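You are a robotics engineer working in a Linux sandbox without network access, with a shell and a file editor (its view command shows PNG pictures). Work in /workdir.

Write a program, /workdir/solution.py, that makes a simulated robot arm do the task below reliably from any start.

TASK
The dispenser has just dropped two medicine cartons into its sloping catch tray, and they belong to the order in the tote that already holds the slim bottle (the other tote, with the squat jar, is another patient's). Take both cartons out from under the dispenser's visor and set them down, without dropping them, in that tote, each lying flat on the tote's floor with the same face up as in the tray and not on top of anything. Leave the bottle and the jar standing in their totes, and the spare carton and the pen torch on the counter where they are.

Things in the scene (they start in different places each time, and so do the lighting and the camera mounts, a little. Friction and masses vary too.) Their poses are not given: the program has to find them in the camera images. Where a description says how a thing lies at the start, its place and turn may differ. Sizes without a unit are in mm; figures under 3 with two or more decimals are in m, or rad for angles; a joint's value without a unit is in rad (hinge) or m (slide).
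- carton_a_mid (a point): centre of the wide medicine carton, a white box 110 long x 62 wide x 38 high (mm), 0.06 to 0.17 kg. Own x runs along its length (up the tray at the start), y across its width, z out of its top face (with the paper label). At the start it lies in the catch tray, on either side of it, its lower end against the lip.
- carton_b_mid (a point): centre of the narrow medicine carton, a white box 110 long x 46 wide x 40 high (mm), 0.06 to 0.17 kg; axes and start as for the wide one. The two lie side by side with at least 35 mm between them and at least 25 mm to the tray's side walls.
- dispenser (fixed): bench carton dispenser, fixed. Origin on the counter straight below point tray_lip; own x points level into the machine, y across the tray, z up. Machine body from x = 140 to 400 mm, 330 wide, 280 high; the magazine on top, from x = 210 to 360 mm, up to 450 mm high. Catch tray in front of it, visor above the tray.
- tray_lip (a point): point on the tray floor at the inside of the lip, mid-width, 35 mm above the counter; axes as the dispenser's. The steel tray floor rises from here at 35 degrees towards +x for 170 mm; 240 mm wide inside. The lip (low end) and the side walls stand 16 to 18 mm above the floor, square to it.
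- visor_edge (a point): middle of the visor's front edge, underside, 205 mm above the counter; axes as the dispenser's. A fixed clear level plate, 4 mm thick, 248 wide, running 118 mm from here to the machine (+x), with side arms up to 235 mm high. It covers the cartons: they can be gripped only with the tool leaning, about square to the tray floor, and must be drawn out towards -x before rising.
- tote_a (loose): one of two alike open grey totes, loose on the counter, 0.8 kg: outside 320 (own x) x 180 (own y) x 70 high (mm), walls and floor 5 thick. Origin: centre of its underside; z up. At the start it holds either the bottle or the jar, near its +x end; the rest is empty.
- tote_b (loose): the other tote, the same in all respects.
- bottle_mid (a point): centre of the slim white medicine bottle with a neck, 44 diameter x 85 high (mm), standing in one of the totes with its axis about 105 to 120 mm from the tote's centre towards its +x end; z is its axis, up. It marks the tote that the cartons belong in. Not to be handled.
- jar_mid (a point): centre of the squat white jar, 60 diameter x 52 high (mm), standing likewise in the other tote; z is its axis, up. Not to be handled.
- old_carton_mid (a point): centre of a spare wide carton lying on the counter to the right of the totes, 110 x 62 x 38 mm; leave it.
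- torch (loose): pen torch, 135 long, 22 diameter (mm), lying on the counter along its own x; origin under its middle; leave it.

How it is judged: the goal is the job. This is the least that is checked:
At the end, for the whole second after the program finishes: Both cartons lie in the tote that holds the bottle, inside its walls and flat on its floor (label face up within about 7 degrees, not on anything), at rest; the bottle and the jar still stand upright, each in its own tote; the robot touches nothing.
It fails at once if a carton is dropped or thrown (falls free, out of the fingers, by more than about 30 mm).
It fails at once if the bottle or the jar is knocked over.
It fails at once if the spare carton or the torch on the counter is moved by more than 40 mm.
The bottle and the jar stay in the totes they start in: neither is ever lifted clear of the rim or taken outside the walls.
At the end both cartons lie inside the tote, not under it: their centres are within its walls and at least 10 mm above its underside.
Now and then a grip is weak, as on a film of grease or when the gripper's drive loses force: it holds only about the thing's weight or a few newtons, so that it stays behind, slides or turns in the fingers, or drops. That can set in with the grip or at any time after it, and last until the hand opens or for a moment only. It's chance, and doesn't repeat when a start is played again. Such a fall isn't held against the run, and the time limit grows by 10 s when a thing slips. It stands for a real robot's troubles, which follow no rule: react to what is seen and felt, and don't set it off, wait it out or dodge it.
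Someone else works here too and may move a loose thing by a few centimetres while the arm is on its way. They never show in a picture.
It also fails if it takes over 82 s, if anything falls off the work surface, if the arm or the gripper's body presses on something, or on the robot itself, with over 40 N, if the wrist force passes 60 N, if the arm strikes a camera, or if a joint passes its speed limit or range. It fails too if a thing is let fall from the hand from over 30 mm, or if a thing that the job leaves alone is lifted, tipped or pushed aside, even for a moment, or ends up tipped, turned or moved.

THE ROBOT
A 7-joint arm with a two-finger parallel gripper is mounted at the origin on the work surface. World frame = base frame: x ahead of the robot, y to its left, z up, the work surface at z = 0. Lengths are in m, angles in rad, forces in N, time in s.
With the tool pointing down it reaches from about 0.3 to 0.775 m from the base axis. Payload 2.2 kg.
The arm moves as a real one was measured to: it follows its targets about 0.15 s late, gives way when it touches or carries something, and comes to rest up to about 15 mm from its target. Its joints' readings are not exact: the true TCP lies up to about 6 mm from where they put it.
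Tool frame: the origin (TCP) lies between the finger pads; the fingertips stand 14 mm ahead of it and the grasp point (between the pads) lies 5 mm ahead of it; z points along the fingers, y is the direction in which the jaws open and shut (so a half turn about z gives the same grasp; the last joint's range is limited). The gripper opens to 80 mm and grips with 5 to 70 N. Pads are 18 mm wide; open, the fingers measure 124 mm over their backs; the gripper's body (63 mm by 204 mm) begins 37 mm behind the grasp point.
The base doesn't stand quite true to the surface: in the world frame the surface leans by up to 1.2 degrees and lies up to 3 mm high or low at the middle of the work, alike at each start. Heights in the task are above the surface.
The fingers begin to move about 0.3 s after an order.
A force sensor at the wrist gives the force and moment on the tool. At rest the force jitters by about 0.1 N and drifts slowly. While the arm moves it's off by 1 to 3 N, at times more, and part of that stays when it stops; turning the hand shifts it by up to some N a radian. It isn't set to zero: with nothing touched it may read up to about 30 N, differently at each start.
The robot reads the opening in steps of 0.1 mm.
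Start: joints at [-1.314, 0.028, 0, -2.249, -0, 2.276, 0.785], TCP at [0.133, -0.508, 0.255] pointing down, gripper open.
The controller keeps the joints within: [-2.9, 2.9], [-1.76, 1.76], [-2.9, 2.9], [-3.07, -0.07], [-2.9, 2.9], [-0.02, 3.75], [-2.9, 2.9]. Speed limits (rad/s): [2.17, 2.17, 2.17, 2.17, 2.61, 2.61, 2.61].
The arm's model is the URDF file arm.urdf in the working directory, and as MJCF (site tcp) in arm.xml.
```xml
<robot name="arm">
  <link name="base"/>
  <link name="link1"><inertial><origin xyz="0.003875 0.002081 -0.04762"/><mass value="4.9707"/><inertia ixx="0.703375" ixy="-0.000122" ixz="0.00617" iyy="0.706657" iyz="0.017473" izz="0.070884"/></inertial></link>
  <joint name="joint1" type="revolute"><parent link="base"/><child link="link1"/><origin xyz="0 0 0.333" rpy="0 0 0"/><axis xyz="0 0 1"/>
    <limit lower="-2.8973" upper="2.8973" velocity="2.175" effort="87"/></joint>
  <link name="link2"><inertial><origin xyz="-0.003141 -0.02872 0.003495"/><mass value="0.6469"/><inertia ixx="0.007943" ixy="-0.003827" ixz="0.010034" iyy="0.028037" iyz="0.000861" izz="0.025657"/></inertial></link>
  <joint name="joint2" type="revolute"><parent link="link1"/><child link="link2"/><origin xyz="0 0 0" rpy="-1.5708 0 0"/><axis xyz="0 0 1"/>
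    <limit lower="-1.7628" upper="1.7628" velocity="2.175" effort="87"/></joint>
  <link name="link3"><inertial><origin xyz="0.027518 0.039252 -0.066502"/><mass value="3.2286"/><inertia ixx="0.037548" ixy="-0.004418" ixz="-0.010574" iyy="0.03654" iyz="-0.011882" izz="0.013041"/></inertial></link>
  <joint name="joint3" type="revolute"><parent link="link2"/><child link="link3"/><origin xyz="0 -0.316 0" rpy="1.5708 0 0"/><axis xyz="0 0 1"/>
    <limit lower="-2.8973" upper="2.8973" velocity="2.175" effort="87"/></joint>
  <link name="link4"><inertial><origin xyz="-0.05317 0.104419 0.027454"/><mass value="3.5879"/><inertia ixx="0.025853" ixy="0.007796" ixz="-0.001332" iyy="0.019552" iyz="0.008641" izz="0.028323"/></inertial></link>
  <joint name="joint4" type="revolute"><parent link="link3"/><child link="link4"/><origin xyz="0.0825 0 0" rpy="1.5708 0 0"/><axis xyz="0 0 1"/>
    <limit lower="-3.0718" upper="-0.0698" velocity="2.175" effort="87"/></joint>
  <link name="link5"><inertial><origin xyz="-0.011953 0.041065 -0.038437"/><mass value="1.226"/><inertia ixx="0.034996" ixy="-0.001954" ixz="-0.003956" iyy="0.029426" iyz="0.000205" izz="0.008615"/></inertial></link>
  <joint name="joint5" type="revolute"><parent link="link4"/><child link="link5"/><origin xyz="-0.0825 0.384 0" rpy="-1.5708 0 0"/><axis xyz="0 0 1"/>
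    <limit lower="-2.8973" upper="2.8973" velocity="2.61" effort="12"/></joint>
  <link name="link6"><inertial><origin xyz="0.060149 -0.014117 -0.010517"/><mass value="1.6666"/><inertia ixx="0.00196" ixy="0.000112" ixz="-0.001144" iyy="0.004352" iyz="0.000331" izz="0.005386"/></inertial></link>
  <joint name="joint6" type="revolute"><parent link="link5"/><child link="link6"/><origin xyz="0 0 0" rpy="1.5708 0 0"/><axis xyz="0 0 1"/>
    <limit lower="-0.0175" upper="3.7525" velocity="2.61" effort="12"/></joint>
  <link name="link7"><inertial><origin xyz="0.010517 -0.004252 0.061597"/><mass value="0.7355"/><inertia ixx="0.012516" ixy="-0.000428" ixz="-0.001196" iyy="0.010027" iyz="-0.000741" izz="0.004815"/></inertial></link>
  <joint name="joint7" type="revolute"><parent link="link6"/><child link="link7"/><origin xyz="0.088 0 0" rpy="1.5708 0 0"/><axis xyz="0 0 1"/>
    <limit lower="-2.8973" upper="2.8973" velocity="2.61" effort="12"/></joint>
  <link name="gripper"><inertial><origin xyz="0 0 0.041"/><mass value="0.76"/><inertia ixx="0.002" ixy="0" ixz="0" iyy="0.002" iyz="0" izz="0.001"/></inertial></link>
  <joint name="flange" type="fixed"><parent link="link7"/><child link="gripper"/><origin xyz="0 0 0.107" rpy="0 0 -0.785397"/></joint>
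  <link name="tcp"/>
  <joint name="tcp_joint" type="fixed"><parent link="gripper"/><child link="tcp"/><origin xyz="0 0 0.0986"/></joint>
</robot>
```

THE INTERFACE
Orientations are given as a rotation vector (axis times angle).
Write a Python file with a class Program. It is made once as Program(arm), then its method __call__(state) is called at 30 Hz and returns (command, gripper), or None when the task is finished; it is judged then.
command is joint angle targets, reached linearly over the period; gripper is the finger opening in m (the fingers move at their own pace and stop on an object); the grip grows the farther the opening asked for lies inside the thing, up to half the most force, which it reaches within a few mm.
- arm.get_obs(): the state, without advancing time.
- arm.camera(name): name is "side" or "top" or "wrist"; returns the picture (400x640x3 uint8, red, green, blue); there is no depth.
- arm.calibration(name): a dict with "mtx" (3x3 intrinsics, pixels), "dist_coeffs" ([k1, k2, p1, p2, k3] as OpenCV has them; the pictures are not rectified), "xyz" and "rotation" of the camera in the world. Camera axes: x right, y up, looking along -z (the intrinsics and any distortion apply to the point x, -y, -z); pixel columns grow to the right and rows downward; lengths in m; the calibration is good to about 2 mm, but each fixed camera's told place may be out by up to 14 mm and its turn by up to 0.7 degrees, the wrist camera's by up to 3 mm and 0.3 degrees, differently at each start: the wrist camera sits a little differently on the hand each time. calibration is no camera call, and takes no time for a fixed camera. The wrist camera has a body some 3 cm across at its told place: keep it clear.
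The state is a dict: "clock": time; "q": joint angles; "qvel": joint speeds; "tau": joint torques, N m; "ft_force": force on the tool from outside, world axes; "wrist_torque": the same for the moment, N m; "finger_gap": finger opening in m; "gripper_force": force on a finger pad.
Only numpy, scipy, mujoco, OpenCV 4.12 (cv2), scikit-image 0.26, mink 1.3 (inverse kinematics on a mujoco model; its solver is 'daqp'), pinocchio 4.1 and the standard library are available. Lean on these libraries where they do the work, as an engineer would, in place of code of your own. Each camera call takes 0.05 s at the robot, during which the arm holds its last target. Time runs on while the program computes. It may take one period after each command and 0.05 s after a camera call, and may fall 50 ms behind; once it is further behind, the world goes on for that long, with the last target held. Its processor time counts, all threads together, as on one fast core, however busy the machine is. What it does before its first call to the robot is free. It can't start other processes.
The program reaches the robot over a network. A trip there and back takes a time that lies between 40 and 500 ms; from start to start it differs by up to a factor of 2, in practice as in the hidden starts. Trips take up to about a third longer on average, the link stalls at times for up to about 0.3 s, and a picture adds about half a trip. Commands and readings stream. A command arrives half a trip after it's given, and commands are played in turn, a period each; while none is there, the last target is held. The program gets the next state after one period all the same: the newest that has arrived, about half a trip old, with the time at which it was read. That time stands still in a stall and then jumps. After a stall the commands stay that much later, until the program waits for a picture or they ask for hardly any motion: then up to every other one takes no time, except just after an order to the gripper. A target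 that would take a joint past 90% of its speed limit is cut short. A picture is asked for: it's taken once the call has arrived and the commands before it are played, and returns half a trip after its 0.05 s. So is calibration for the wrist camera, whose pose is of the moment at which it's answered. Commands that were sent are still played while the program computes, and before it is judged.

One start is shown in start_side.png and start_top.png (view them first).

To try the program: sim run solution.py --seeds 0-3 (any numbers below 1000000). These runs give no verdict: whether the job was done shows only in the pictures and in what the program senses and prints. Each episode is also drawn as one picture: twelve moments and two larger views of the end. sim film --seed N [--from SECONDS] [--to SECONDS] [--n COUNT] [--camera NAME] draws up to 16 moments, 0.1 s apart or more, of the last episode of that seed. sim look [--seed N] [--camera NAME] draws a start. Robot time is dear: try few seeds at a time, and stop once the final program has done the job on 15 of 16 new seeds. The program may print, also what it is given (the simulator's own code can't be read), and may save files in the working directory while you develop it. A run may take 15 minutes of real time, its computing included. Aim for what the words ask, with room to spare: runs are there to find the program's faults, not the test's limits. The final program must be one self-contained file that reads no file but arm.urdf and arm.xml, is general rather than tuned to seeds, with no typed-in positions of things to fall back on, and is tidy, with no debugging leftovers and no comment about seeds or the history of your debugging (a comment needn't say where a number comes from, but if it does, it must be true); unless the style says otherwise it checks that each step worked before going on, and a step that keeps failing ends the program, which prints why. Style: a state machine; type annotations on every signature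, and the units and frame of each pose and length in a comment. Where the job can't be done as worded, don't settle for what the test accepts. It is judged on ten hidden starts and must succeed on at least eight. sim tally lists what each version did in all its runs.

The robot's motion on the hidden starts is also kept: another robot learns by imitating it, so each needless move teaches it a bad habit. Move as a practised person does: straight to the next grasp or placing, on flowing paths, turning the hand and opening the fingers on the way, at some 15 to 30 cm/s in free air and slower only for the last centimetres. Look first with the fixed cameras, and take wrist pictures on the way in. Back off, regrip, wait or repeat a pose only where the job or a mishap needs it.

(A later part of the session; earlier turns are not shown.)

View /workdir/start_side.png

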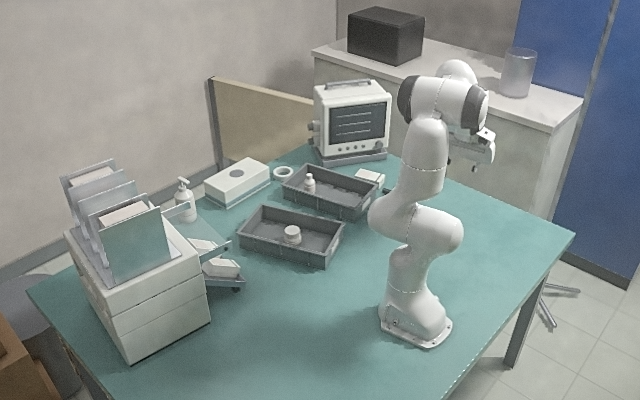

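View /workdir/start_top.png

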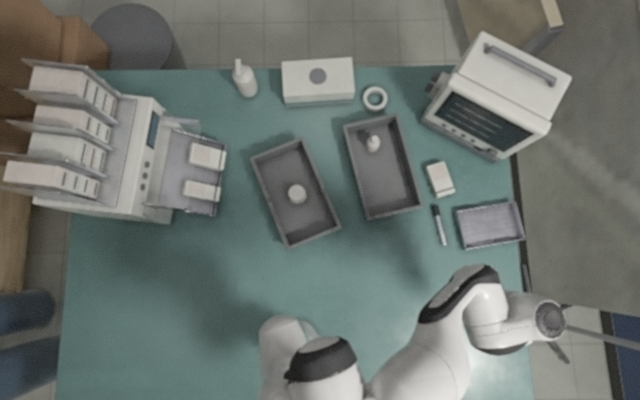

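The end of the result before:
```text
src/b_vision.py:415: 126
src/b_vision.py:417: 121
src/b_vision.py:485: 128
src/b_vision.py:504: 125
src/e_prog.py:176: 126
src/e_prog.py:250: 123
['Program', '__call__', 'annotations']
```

```bash
cd /workdir && python3 - <<'E'
def sub(f,a,b):
    s=open(f).read();assert s.count(a)==1,(f,a);open(f,'w').write(s.replace(a,b))
f='src/b_vision.py'
sub(f,'''    turn = np.linspace(0, 2 * np.pi, 24, endpoint=False)
    cap = edges_of(loop(np.c_[CAP_RADIUS * np.cos(turn), CAP_RADIUS * np.sin(turn), 0 * turn + BOTTLE_HEIGHT], Cue.DARKER), 1)
''','''    cap = edges_of(loop(circle(CAP_RADIUS, BOTTLE_HEIGHT, 24), Cue.DARKER), 1)
''')
sub(f,'''    fits = [fit_pose(view, vessel_edges(BOTTLE_SHAPE, view.eye(start), Cue.EITHER), start, STANDING) for start in starts]
''','''    fits = [fit_pose(view, vessel_edges(BOTTLE_SHAPE, view.eye(start), Cue.EITHER), start, STANDING)
            for start in starts]
''')
sub(f,'''    turn = np.linspace(0, 2 * np.pi, 18, endpoint=False)
    rings = np.array([np.c_[r * np.cos(turn), r * np.sin(turn), np.full(len(turn), z)] for z, r in shape])
''','''    rings = np.array([circle(radius, z, 18) for z, radius in shape])
''')
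sub(f,'''def in_picture(''','''def circle(radius: float, z: float, count: int) -> Array:
    """Points (m) round the z axis, anticlockwise from above."""
    turn = np.linspace(0, 2 * np.pi, count, endpoint=False)
    return np.c_[radius * np.cos(turn), radius * np.sin(turn), np.full(count, z)]


def in_picture(''')
sub(f,'''grid((-1, 1), span(0.75, 0.125), span(0.75, 0.15), (1.0, 1.07, 1.14), span(0.003, 0.003))''','''grid(
        (-1, 1), span(0.75, 0.125), span(0.75, 0.15), (1.0, 1.07, 1.14), span(0.003, 0.003))''')
sub(f,'''(7, 6, 4, 3, 2)) for start in starts)''','''(7, 6, 4, 3, 2))
                  for start in starts)''')
sub(f,'''def fit_carton(view: View, size: Array, guess: Array, spread: Sequence[float], reaches: Sequence[int]) -> Fit:
''','''def fit_carton(view: View, size: Array, guess: Array, spread: Sequence[float], reaches: Sequence[int]) -> Fit:
    """fit_pose for a carton of this size (m), with the faces that are in sight at the guessed pose."""
''')
f='src/e_prog.py'
sub(f,'''BOTTLE_SHAPE), vessel_block(self.jar, JAR_SHAPE)]''','''BOTTLE_SHAPE),
                  vessel_block(self.jar, JAR_SHAPE)]''')
sub(f,'''        unseen = (sum(1 - view.sees(view.project(transform(totes, corners))).mean(1) for corners in things)
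                  + np.maximum(1 - rim[:, sides].mean(1) / 0.45, 0) + 2 * np.maximum(1 - rim[:, ~sides].mean(1) / 0.25, 0))
''','''        unseen = (sum(1 - view.sees(view.project(transform(totes, corners))).mean(1) for corners in things)
                  + np.maximum(1 - rim[:, sides].mean(1) / 0.45, 0)
                  + 2 * np.maximum(1 - rim[:, ~sides].mean(1) / 0.25, 0))
''')
sub(f,'''        self.dispenser = np.eye(4)
        self.tote = np.eye(4)  # the one with the bottle
        self.other_tote = np.eye(4)
        self.bottle = np.zeros(2)  # m, x and y in the tote's frame
        self.jar = np.eye(4)
''','''        # The rest is filled in by the survey.
        self.dispenser = np.eye(4)  # world pose
        self.tote = np.eye(4)  # world pose of the one with the bottle
        self.other_tote = np.eye(4)  # world pose
        self.bottle = np.zeros(2)  # m, x and y in the tote's frame
        self.jar = np.eye(4)  # world pose of its base
''')
sub(f,"# the wrist camera in the tool's frame","# the wrist camera's pose in the tool's frame")
sub(f,"# where it was last seen lying, or where it left the hand","# world pose where it was last seen lying, or where it left the hand")
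sub(f,'''    def q(self) -> Array:
''','''    def q(self) -> Array:
        """The true joint angles (rad)."""
''')
sub(f,'''    def tool(self) -> Array:
''','''    def tool(self) -> Array:
        """The TCP's world pose."""
''')
sub(f,'''    def told_view(self, name: str) -> View:
''','''    def told_view(self, name: str) -> View:
        """A picture, with the camera's pose as the robot tells it."""
''')
sub(f,'''    def wrist_view(self) -> View:
''','''    def wrist_view(self) -> View:
        """A wrist picture, with the camera's pose from the joints and the measured mount."""
''')
sub(f,'''    GRASP = auto()
''','''    GRASP = auto()  # go in along the fingers and close them
''')
sub(f,'''    RELEASE = auto()
''','''    RELEASE = auto()  # open the fingers and see that it lies flat
''')
sub(f,'''    LEAVE = auto()
''','''    LEAVE = auto()  # lift the hand out of the tote
''')
sub(f,'''np.sin(2.1 * attempt)])
''','''np.sin(2.1 * attempt)])  # m, world
''')
sub(f,'''(0, 0, -0.11))
''','''(0, 0, -0.11))
''')
sub(f,"self.opening, squeeze = opening, width - 0.03\n","self.opening, squeeze = opening, width - 0.03  # m\n")
sub(f,"        across += 0.02 * self.failures[self.step, carton.name]  # another angle, if one showed nothing","        across += 0.02 * self.failures[self.step, carton.name]  # m, tray's y: a new angle after a failed look")
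sub('src/c_plan.py','''    turn, back = grid(np.linspace(0, 2 * np.pi, 24), (-0.1, -0.13, -0.16))
    wrist = np.c_[0.045 * np.cos(turn), 0.045 * np.sin(turn), back]
    return np.vstack([np.c_[x, side * (opening / 2 + share * thickness), z], body, camera, wrist])''','''    wrist = [circle(0.045, back, 24) for back in (-0.1, -0.13, -0.16)]
    return np.vstack([np.c_[x, side * (opening / 2 + share * thickness), z], body, camera, *wrist])''')
sub('src/c_plan.py','''    tote: Array  # pose
''','''    tote: Array  # world pose
''')
sub('src/c_plan.py','''    frame: Array  # pose
''','''    frame: Array  # world pose
''')
sub('src/d_motion.py','# pose of the TCP','# world pose of the TCP')
sub('src/d_motion.py','''    def tool(self, q: Array) -> Array:
''','''    def tool(self, q: Array) -> Array:
        """The TCP's world pose at these joint angles (rad)."""
''')
sub('src/d_motion.py','''    def solve(self, tool: Array, near: Array) -> Array:
''','''    def solve(self, tool: Array, near: Array) -> Array:
        """Joint angles (rad), near the given ones, that put the TCP at a world pose."""
''')
sub('src/d_motion.py','''learn: bool) -> Array:
''','''learn: bool) -> Array:
        """This period's joint targets (rad), given the newest readings (rad, rad/s)."""
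''')
sub('src/b_vision.py','''    pose: Array
    support''','''    pose: Array  # world
    support''')
E
python3 -c "import sys;sys.path.insert(0,'dev');import lib"; awk 'length>120{print FILENAME":"FNR": "length}' solution.py; wc -l solution.py; sim run solution.py --seeds 100-103
```

```text
1613 solution.py
seed 100: ran (25.74 s, 1.02 s of it while the program computed)
  peaks (forces smoothed over 0.04 s; joint_speed as a share of its limit): {'wrist_N': 8.48, 'joint_speed': 0.55}
  printed:
    Both cartons lie in the bottle's tote after 24.4 s.
seed 101: ran (31.36 s, 0.92 s of it while the program computed)
  peaks (forces smoothed over 0.04 s; joint_speed as a share of its limit): {'wrist_N': 7.59, 'joint_speed': 0.55}
  printed:
    Both cartons lie in the bottle's tote after 29.9 s.
seed 102: ran (34.23 s, 1.1 s of it while the program computed)
  peaks (forces smoothed over 0.04 s; joint_speed as a share of its limit): {'wrist_N': 10.12, 'joint_speed': 0.54}
  printed:
    21.2 s, CARRY: the narrow carton slipped out
    Both cartons lie in the bottle's tote after 32.9 s.
seed 103: ran (27.47 s, 0.95 s of it while the program computed)
  peaks (forces smoothed over 0.04 s; joint_speed as a share of its limit): {'wrist_N': 6.84, 'joint_speed': 0.55}
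  printed:
    Both cartons lie in the bottle's tote after 26.1 s.
seed 100 drawn, picture: /workdir/pics/film_66_100.png
seed 101 drawn, picture: /workdir/pics/film_66_101.png
seed 102 drawn, picture: /workdir/pics/film_66_102.png
seed 103 drawn, picture: /workdir/pics/film_66_103.png
4 run
```

```bash
cd /workdir && sim look --seed 100 --camera top; cat > dev/ends.py <<'E'
import cv2,numpy as np,sys,glob,subprocess,re,os
rows=[]
for s in range(int(sys.argv[1]),int(sys.argv[2])+1):
    f=max(glob.glob(f'/workdir/pics/film_*_{s}.png'),key=os.path.getmtime);im=cv2.imread(f)[675:]
    o=subprocess.run(f'sim look --seed {s} --camera top',shell=True,capture_output=True,text=True).stdout
    st=cv2.imread(re.search(r'/\S+\.png',o).group());h,w=st.shape[:2];cw=int(h*4/3)
    st=cv2.resize(st[:,(w-cw)//2:(w+cw)//2],(600,450))
    r=cv2.resize(np.hstack([im,st]),None,fx=.85,fy=.85,interpolation=cv2.INTER_AREA);cv2.putText(r,str(s),(5,40),0,.8,(0,255,255),2);rows.append(r)
cv2.imwrite('/workdir/dev/z.png',np.vstack(rows))
E
python3 dev/ends.py 100 103
```

View /workdir/dev/z.png

```text
picture: /workdir/pics/look_3.png
```

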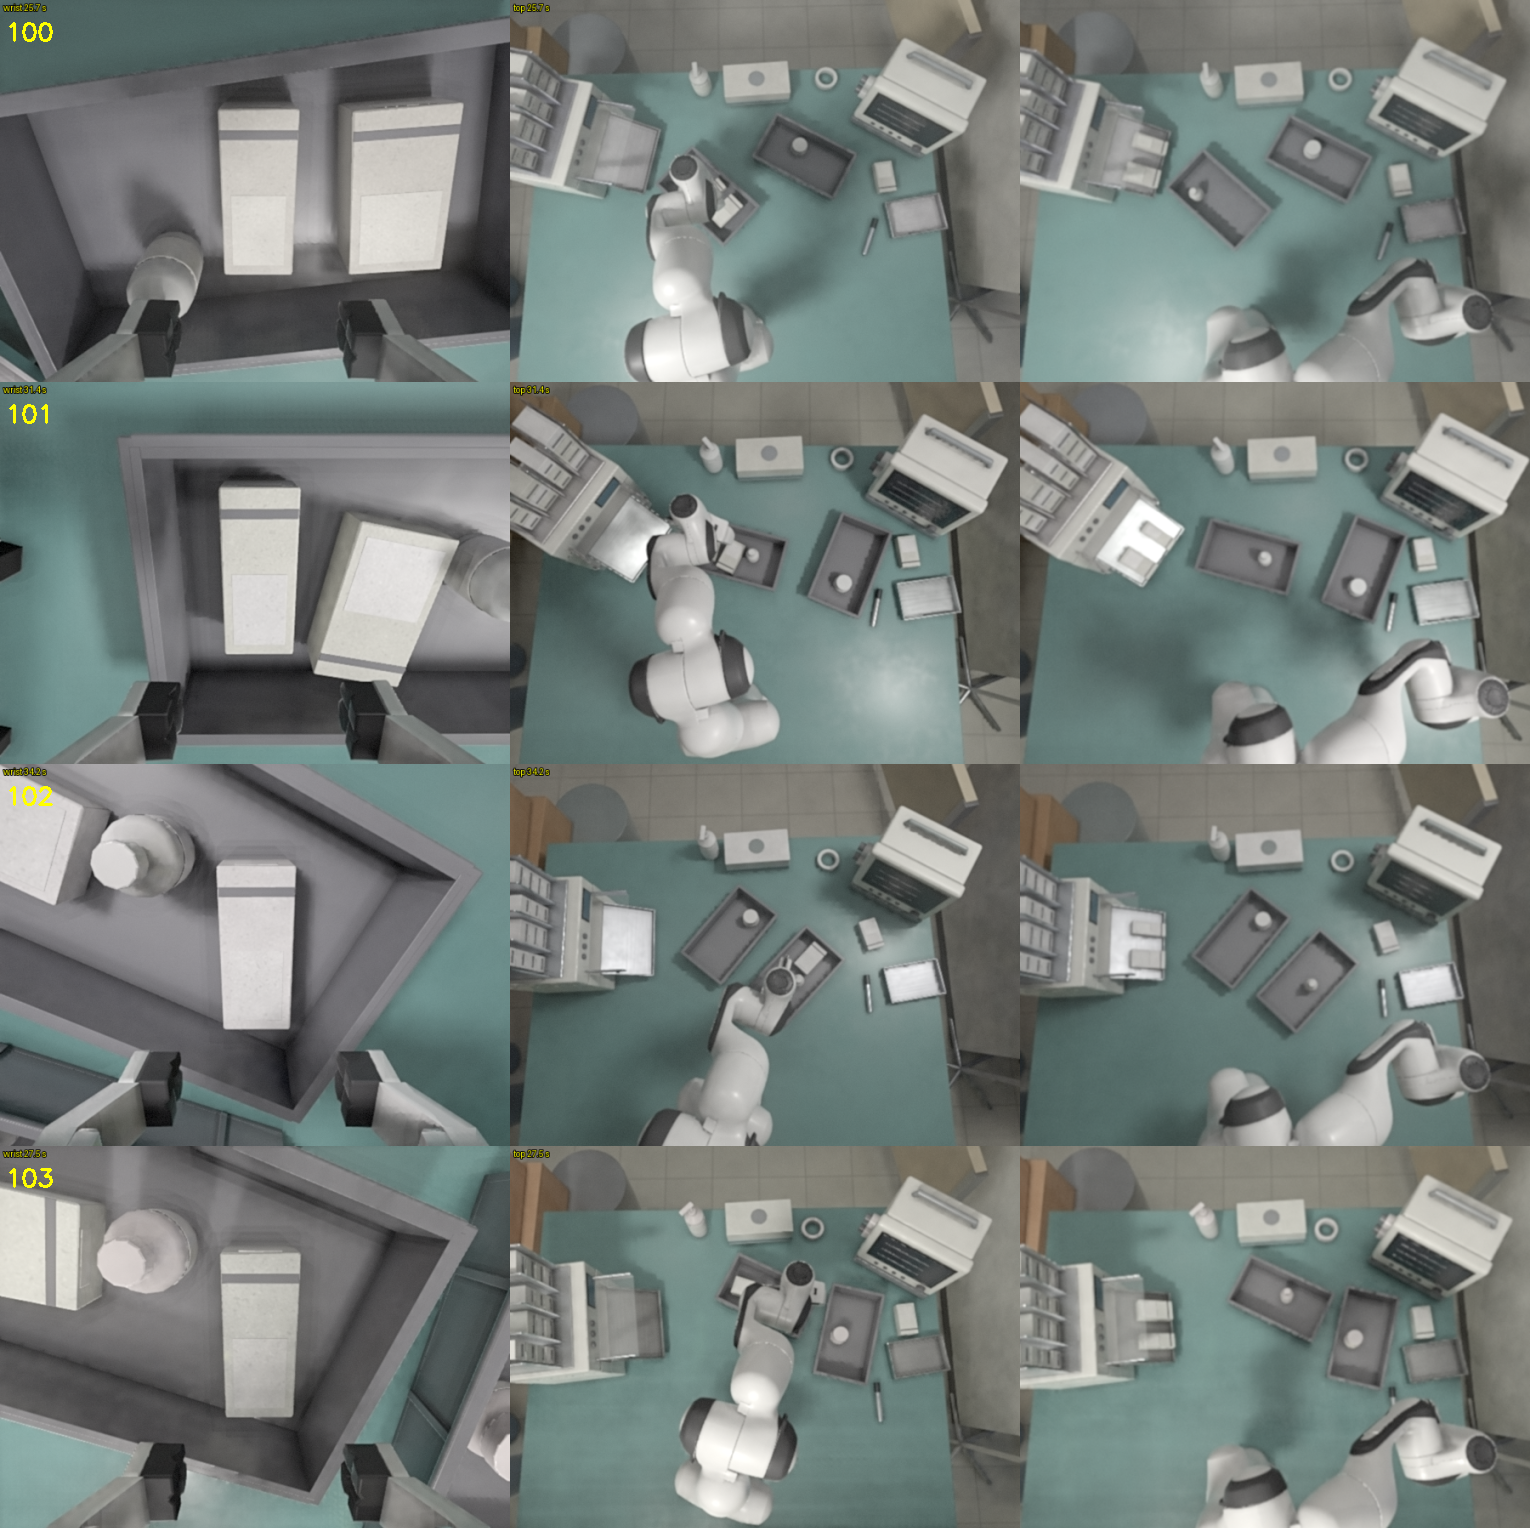

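```bash
cd /workdir && md5sum solution.py && sim run solution.py --seeds 104-107 | grep -v drawn && python3 dev/ends.py 104 107
```

View /workdir/dev/z.png

```text
63ded00bb4b3b576004654726fb3b72c  solution.py
seed 104: ran (26.07 s, 0.92 s of it while the program computed)
  peaks (forces smoothed over 0.04 s; joint_speed as a share of its limit): {'wrist_N': 7.51, 'joint_speed': 0.53}
  printed:
    Both cartons lie in the bottle's tote after 24.7 s.
seed 105: ran (28.32 s, 0.92 s of it while the program computed)
  peaks (forces smoothed over 0.04 s; joint_speed as a share of its limit): {'wrist_N': 9.32, 'joint_speed': 0.53}
  printed:
    Both cartons lie in the bottle's tote after 27.0 s.
seed 106: ran (26.66 s, 1.02 s of it while the program computed)
  peaks (forces smoothed over 0.04 s; joint_speed as a share of its limit): {'wrist_N': 8.27, 'joint_speed': 0.46}
  printed:
    Both cartons lie in the bottle's tote after 25.3 s.
seed 107: ran (31.08 s, 1.3 s of it while the program computed)
  peaks (forces smoothed over 0.04 s; joint_speed as a share of its limit): {'wrist_N': 6.81, 'joint_speed': 0.56}
  printed:
    10.0 s, LAY: can't make out the tote and the bottle
    23.6 s, LAY: can't make out the tote and the bottle
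    Both cartons lie in the bottle's tote after 29.7 s.
4 run
```

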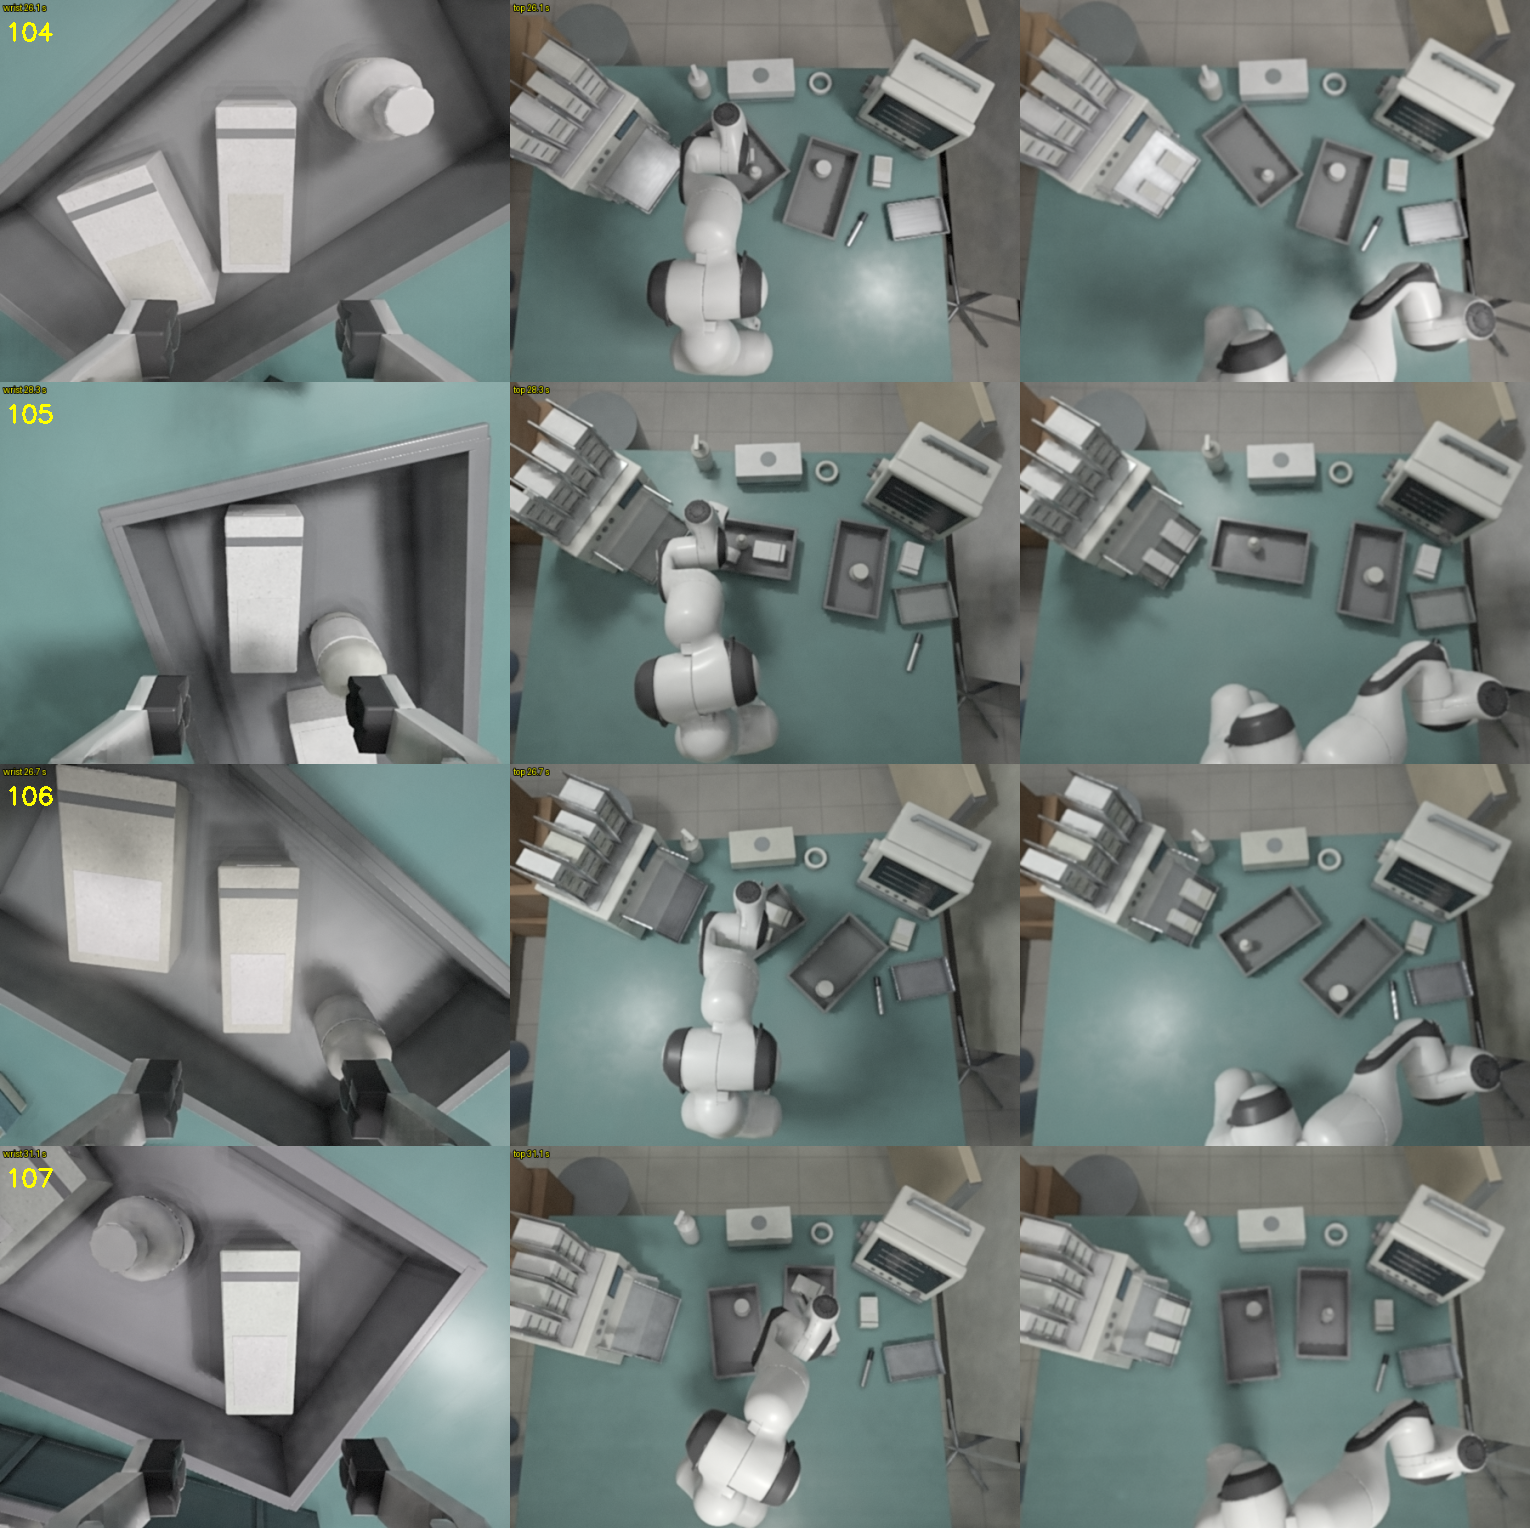

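```bash
cd /workdir && sim run dev/rec.py --seeds 107 | grep -v drawn; cat > dev/t_b2.py <<'E'
from lib import *
ims=[]
for p in [l for l in load(runs()[-1]) if l[0]=='pic' and l[4]=='LAY']:
    v,tool=wview(p);c=[c for c in p[5]['cartons'] if c['spot'] is None][0];v.hide(transform(tool@c['in_hand'],box_corners(-c['size']/2,c['size']/2)))
    t=find_tote(v,p[5]['tote']);print('tote',round(t.support,2),'known',(p[5]['bottle']*1000).round())
    cap = edges_of(loop(circle(CAP_RADIUS, BOTTLE_HEIGHT, 24), Cue.DARKER), 1)
    for s in promising_poses(v, cap, places_in_tote(t.pose, BOTTLE_RADIUS, 0.0025), 4, 4, 0.012)+[t.pose@pose((*p[5]['bottle'],TOTE_FLOOR))]:
        f=fit_pose(v, vessel_edges(BOTTLE_SHAPE, v.eye(s), Cue.EITHER), s, STANDING)
        print('  ',p6(inv(t.pose)@f.pose)[:2],round(f.support,2),round(f.evidence),round(mean_contrast(v,cap,f.pose),3))
    ims.append(p[2])
ims+=[ims[0]*0]*4
cv2.imwrite('/workdir/dev/z.png',np.vstack([np.hstack(ims[:2]),np.hstack(ims[2:4])])[:,:,::-1])
E
OMP_NUM_THREADS=1 python3 dev/t_b2.py
```

View /workdir/dev/z.png

```text
seed 107: ran (31.02 s, 1.31 s of it while the program computed)
  peaks (forces smoothed over 0.04 s; joint_speed as a share of its limit): {'wrist_N': 7.63, 'joint_speed': 0.56}
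  printed:
    run_1799229156252599993.pkl
    10.0 s, LAY: can't make out the tote and the bottle
    23.6 s, LAY: can't make out the tote and the bottle
    Both cartons lie in the bottle's tote after 29.6 s.
    SURV@0.0 LOOK@0.0 GRAS@4.2 CARR@6.8 LAY@11.3 RELE@14.2 LOOK@14.8 GRAS@18.1 CARR@20.4 LAY@24.6 RELE@27.4 LEAV@28.1 DONE@29.6
1 run
tote 1.0 known [ -0. -19.]
   [-16.5 -37.2] 0.44 -90 0.057
   [82.9 26.8] 0.22 -372 0.046
   [-127.8  -47.7] 0.72 -12 0.0
   [108.8  33.5] 0.29 -210 0.037
   [ -4.7 -18.8] 0.81 63 0.02
tote 1.0 known [ -0. -19.]
   [ -2.5 -18.3] 0.83 124 0.097
   [-81.5 -15.5] 0.11 -341 0.058
   [ 26.7 -18.8] 0.61 -94 0.038
   [-43.3 -58.1] 0.4 -190 0.038
   [ -2.5 -18.3] 0.83 118 0.097
tote 1.0 known [ -3. -18.]
   [94.7 13.3] 0.22 -406 0.109
   [86.8 26.2] 0.36 -312 0.034
   [38.6 26. ] 0.33 -257 0.045
   [ 36.9 -35.6] 0.36 -280 0.032
   [ -3.4 -18. ] 0.83 41 0.011
tote 1.0 known [ -3. -18.]
   [ -2.5 -18.3] 0.94 180 0.089
   [-12.8 -37.6] 0.39 -53 0.056
   [99.6 14.9] 0.25 -273 0.133
   [70.3 29.4] 0.24 -271 0.117
   [ -2.5 -18.4] 0.96 192 0.089
```

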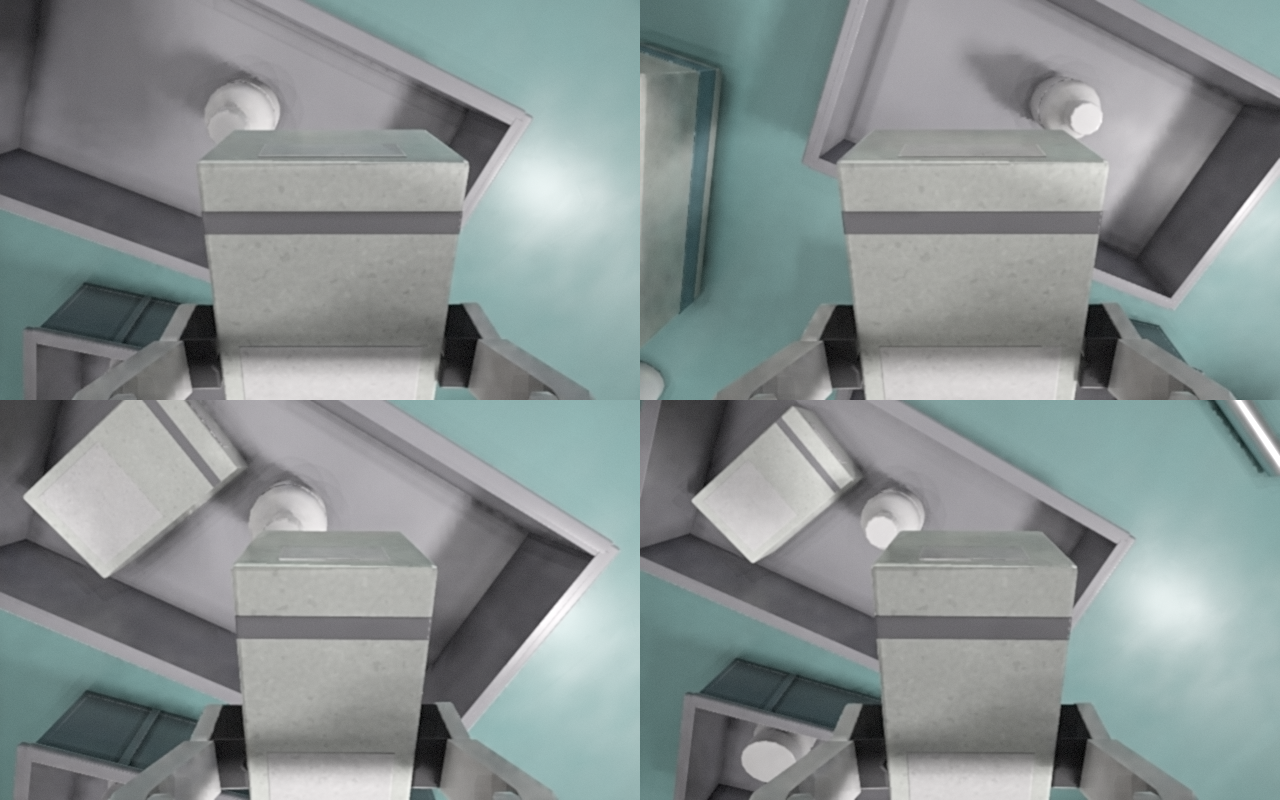

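```bash
cd /workdir && python3 - <<'E'
f='src/b_vision.py';s=open(f).read()
i=s.index('def find_bottle');j=s.index('def find_held_carton')
s=s[:i]+'''def find_bottle(view: View, tote: Array, last_seen: Array) -> Fit | None:
    """The bottle's base pose. Unless it still stands at last_seen (m, x and y in the tote's frame),
    it is found by its cap: next to a glare, its body may be the darker."""
    cap = edges_of(loop(circle(CAP_RADIUS, BOTTLE_HEIGHT, 24), Cue.DARKER), 1)
    starts = promising_poses(view, cap, places_in_tote(tote, BOTTLE_RADIUS, 0.0025), 4, 4, 0.012)
    unmoved, *others = (fit_pose(view, vessel_edges(BOTTLE_SHAPE, view.eye(start), Cue.EITHER), start, STANDING)
                        for start in (tote @ pose((*last_seen, TOTE_FLOOR)), *starts))
    fits = [fit for fit in others if fit.support > 0.55 and mean_contrast(view, cap, fit.pose) > 0.05]
    if unmoved.support > GOOD_FIT and unmoved.evidence > 0:
        fits.append(unmoved)
    return best_of(fits) if fits else None


'''+s[j:]
open(f,'w').write(s)
f='src/e_prog.py';s=open(f).read();s=s.replace('find_bottle(view, tote.pose)','find_bottle(view, tote.pose, self.bottle)');open(f,'w').write(s)
E
cat > dev/t_bot.py <<'E'
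from lib import *
from multiprocessing import Pool
def job(f):
    o=[]
    for p in [l for l in load(f) if l[0]=='pic' and l[4]=='LAY']:
        v,tool=wview(p);c=[c for c in p[5]['cartons'] if c['spot'] is None][0];v.hide(transform(tool@c['in_hand'],box_corners(-c['size']/2,c['size']/2)))
        t=find_tote(v,p[5]['tote']);b=find_bottle(v,t.pose,p[5]['bottle'])
        if b is None:o.append('None(%.2f)'%t.support);continue
        at=(inv(t.pose)@b.pose)[:2,3];bad=none=0
        for r,a in product((.015,.025,.04),np.arange(8)*np.pi/4):
            k=at+r*np.array([np.cos(a),np.sin(a)])
            if (abs(k)>TOTE_INSIDE-.022).any():continue
            g=find_bottle(v,t.pose,k)
            if g is None:none+=1
            elif np.linalg.norm((inv(t.pose)@g.pose)[:2,3]-at)>.005:bad+=1
        o.append('%s %.2f wrong%d none%d'%(((at-p[5]['bottle'])*1000).round().astype(int),b.support,bad,none))
    return f[-10:-4]+' '+' | '.join(o)
print(*Pool(4).map(job,runs()[int(sys.argv[1]):]),sep='\n')
E
OMP_NUM_THREADS=1 python3 dev/t_bot.py 16; awk 'length>120' solution.py
```

```text
552252 [-3 -2] 0.92 wrong0 none0 | [2 2] 0.89 wrong0 none0
691662 [1 3] 0.86 wrong0 none0 | [0 0] 0.90 wrong0 none0
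826243 [3 3] 0.82 wrong0 none0 | [-3  0] 0.83 wrong0 none0
729149 [0 4] 0.88 wrong0 none0 | [0 0] 0.88 wrong0 none0
992037 [3 0] 0.81 wrong0 none0 | [2 0] 0.78 wrong0 none0 | [ 0 -1] 0.61 wrong0 none0
341122 [-5  0] 0.92 wrong0 none0 | [0 0] 0.85 wrong0 none0
024192 [-3  0] 0.85 wrong0 none0 | [ 46 -13] 0.88 wrong0 none0
955166 [3 3] 0.80 wrong0 none0 | [0 0] 0.86 wrong0 none0
556161 [4 0] 0.89 wrong0 none0 | [-2  0] 0.86 wrong0 none0
581251 [ 4 -1] 0.79 wrong0 none0 | [0 0] 0.74 wrong0 none0
049282 [-3 -1] 0.89 wrong0 none0 | [ 0 -1] 0.88 wrong0 none0
057772 [-3  2] 0.82 wrong0 none0 | [0 0] 0.85 wrong0 none0
169990 [-1  3] 0.97 wrong0 none0 | [0 0] 1.00 wrong0 none0
672090 
270788 [-4  2] 0.90 wrong0 none0
620224 [  4 -25] 0.82 wrong0 none0 | [-3 25] 0.79 wrong0 none0
618236 [ -2 -23] 0.92 wrong0 none0 | [ 0 25] 0.88 wrong0 none0
370045 [-4  2] 0.92 wrong0 none0 | [1 0] 0.85 wrong0 none0
065135 [-4  2] 0.90 wrong0 none0 | [1 0] 0.85 wrong0 none0
704681 [4 0] 0.86 wrong0 none0 | [4 0] 0.92 wrong0 none0 | [4 0] 0.90 wrong0 none0 | [4 0] 0.89 wrong0 none0
790016 [5 0] 0.81 wrong0 none0
674482 [4 0] 0.88 wrong0 none0 | [3 0] 0.88 wrong0 none0 | [0 0] 0.86 wrong0 none0
674582 [-2 -1] 0.90 wrong0 none0
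599993 [-5  0] 0.81 wrong0 none24 | [-2  1] 0.83 wrong0 none0 | [-1  0] 0.83 wrong0 none24 | [0 0] 0.96 wrong0 none0
```

```bash
cd /workdir && md5sum solution.py && sim run solution.py --seeds 108-111 | grep -v drawn && python3 dev/ends.py 108 111
```

View /workdir/dev/z.png

```text
723847d5fef070231794d3836676ae52  solution.py
seed 108: ran (27.8 s, 0.96 s of it while the program computed)
  peaks (forces smoothed over 0.04 s; joint_speed as a share of its limit): {'wrist_N': 8.75, 'joint_speed': 0.53}
  printed:
    Both cartons lie in the bottle's tote after 26.4 s.
seed 109: ran (30.32 s, 0.94 s of it while the program computed)
  peaks (forces smoothed over 0.04 s; joint_speed as a share of its limit): {'wrist_N': 7.28, 'joint_speed': 0.28}
  printed:
    Both cartons lie in the bottle's tote after 29.0 s.
seed 110: ran (28.62 s, 0.96 s of it while the program computed)
  peaks (forces smoothed over 0.04 s; joint_speed as a share of its limit): {'wrist_N': 8.44, 'joint_speed': 0.42}
  printed:
    Both cartons lie in the bottle's tote after 27.3 s.
seed 111: ran (30.08 s, 1.01 s of it while the program computed)
  peaks (forces smoothed over 0.04 s; joint_speed as a share of its limit): {'wrist_N': 7.28, 'joint_speed': 0.43}
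  printed:
    Both cartons lie in the bottle's tote after 28.6 s.
4 run
```

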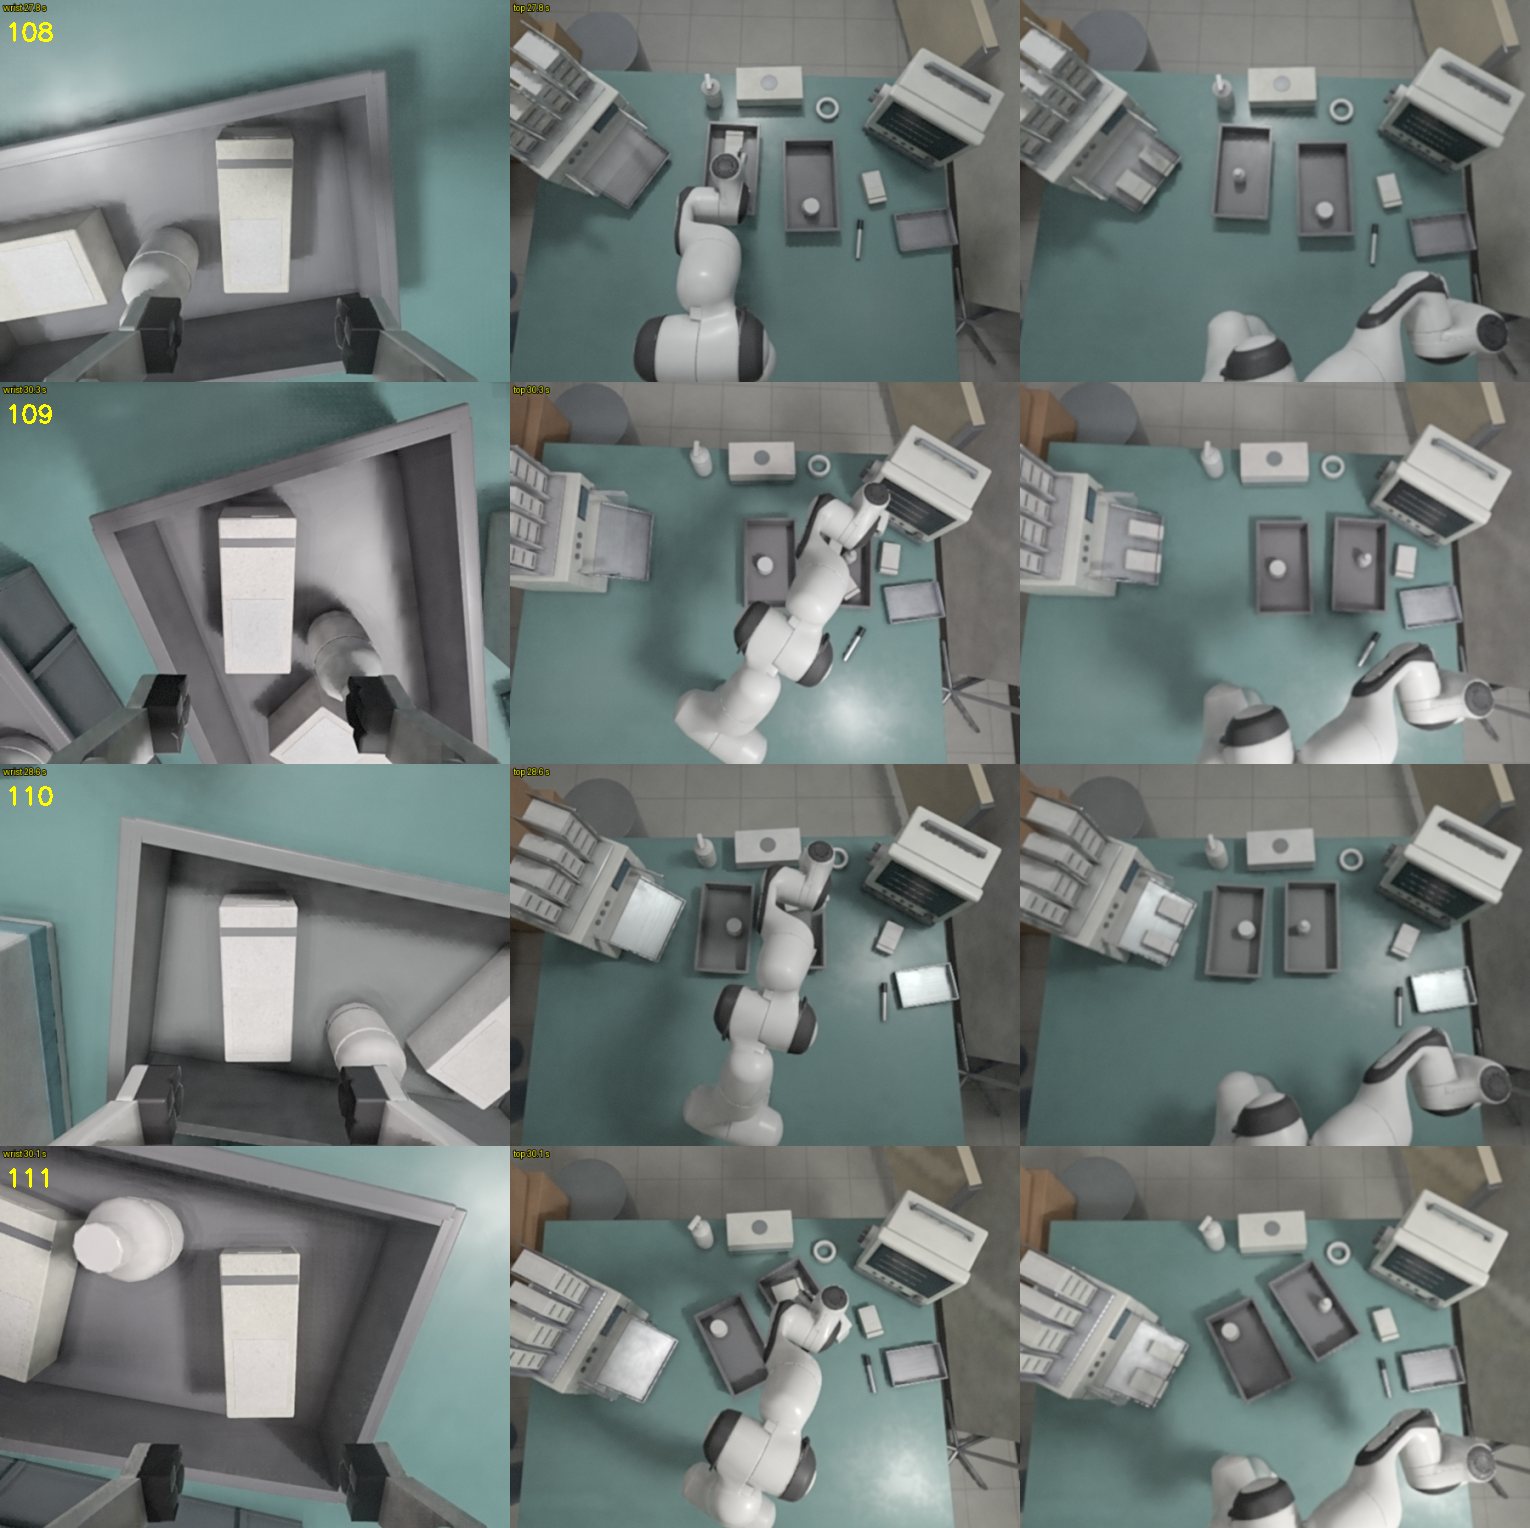

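```bash
cd /workdir && sim run solution.py --seeds 112-115 | grep -v drawn && python3 dev/ends.py 112 115
```

View /workdir/dev/z.png

```text
seed 112: ran (28.47 s, 0.98 s of it while the program computed)
  peaks (forces smoothed over 0.04 s; joint_speed as a share of its limit): {'wrist_N': 7.01, 'joint_speed': 0.54}
  printed:
    Both cartons lie in the bottle's tote after 27.1 s.
seed 113: ran (27.09 s, 1.01 s of it while the program computed)
  peaks (forces smoothed over 0.04 s; joint_speed as a share of its limit): {'wrist_N': 8.47, 'joint_speed': 0.53}
  printed:
    Both cartons lie in the bottle's tote after 25.7 s.
seed 114: ran (28.82 s, 0.99 s of it while the program computed)
  peaks (forces smoothed over 0.04 s; joint_speed as a share of its limit): {'wrist_N': 8.13, 'joint_speed': 0.22}
  printed:
    Both cartons lie in the bottle's tote after 27.2 s.
seed 115: ran (26.39 s, 0.92 s of it while the program computed)
  peaks (forces smoothed over 0.04 s; joint_speed as a share of its limit): {'wrist_N': 7.95, 'joint_speed': 0.54}
  printed:
    Both cartons lie in the bottle's tote after 25.0 s.
4 run
```

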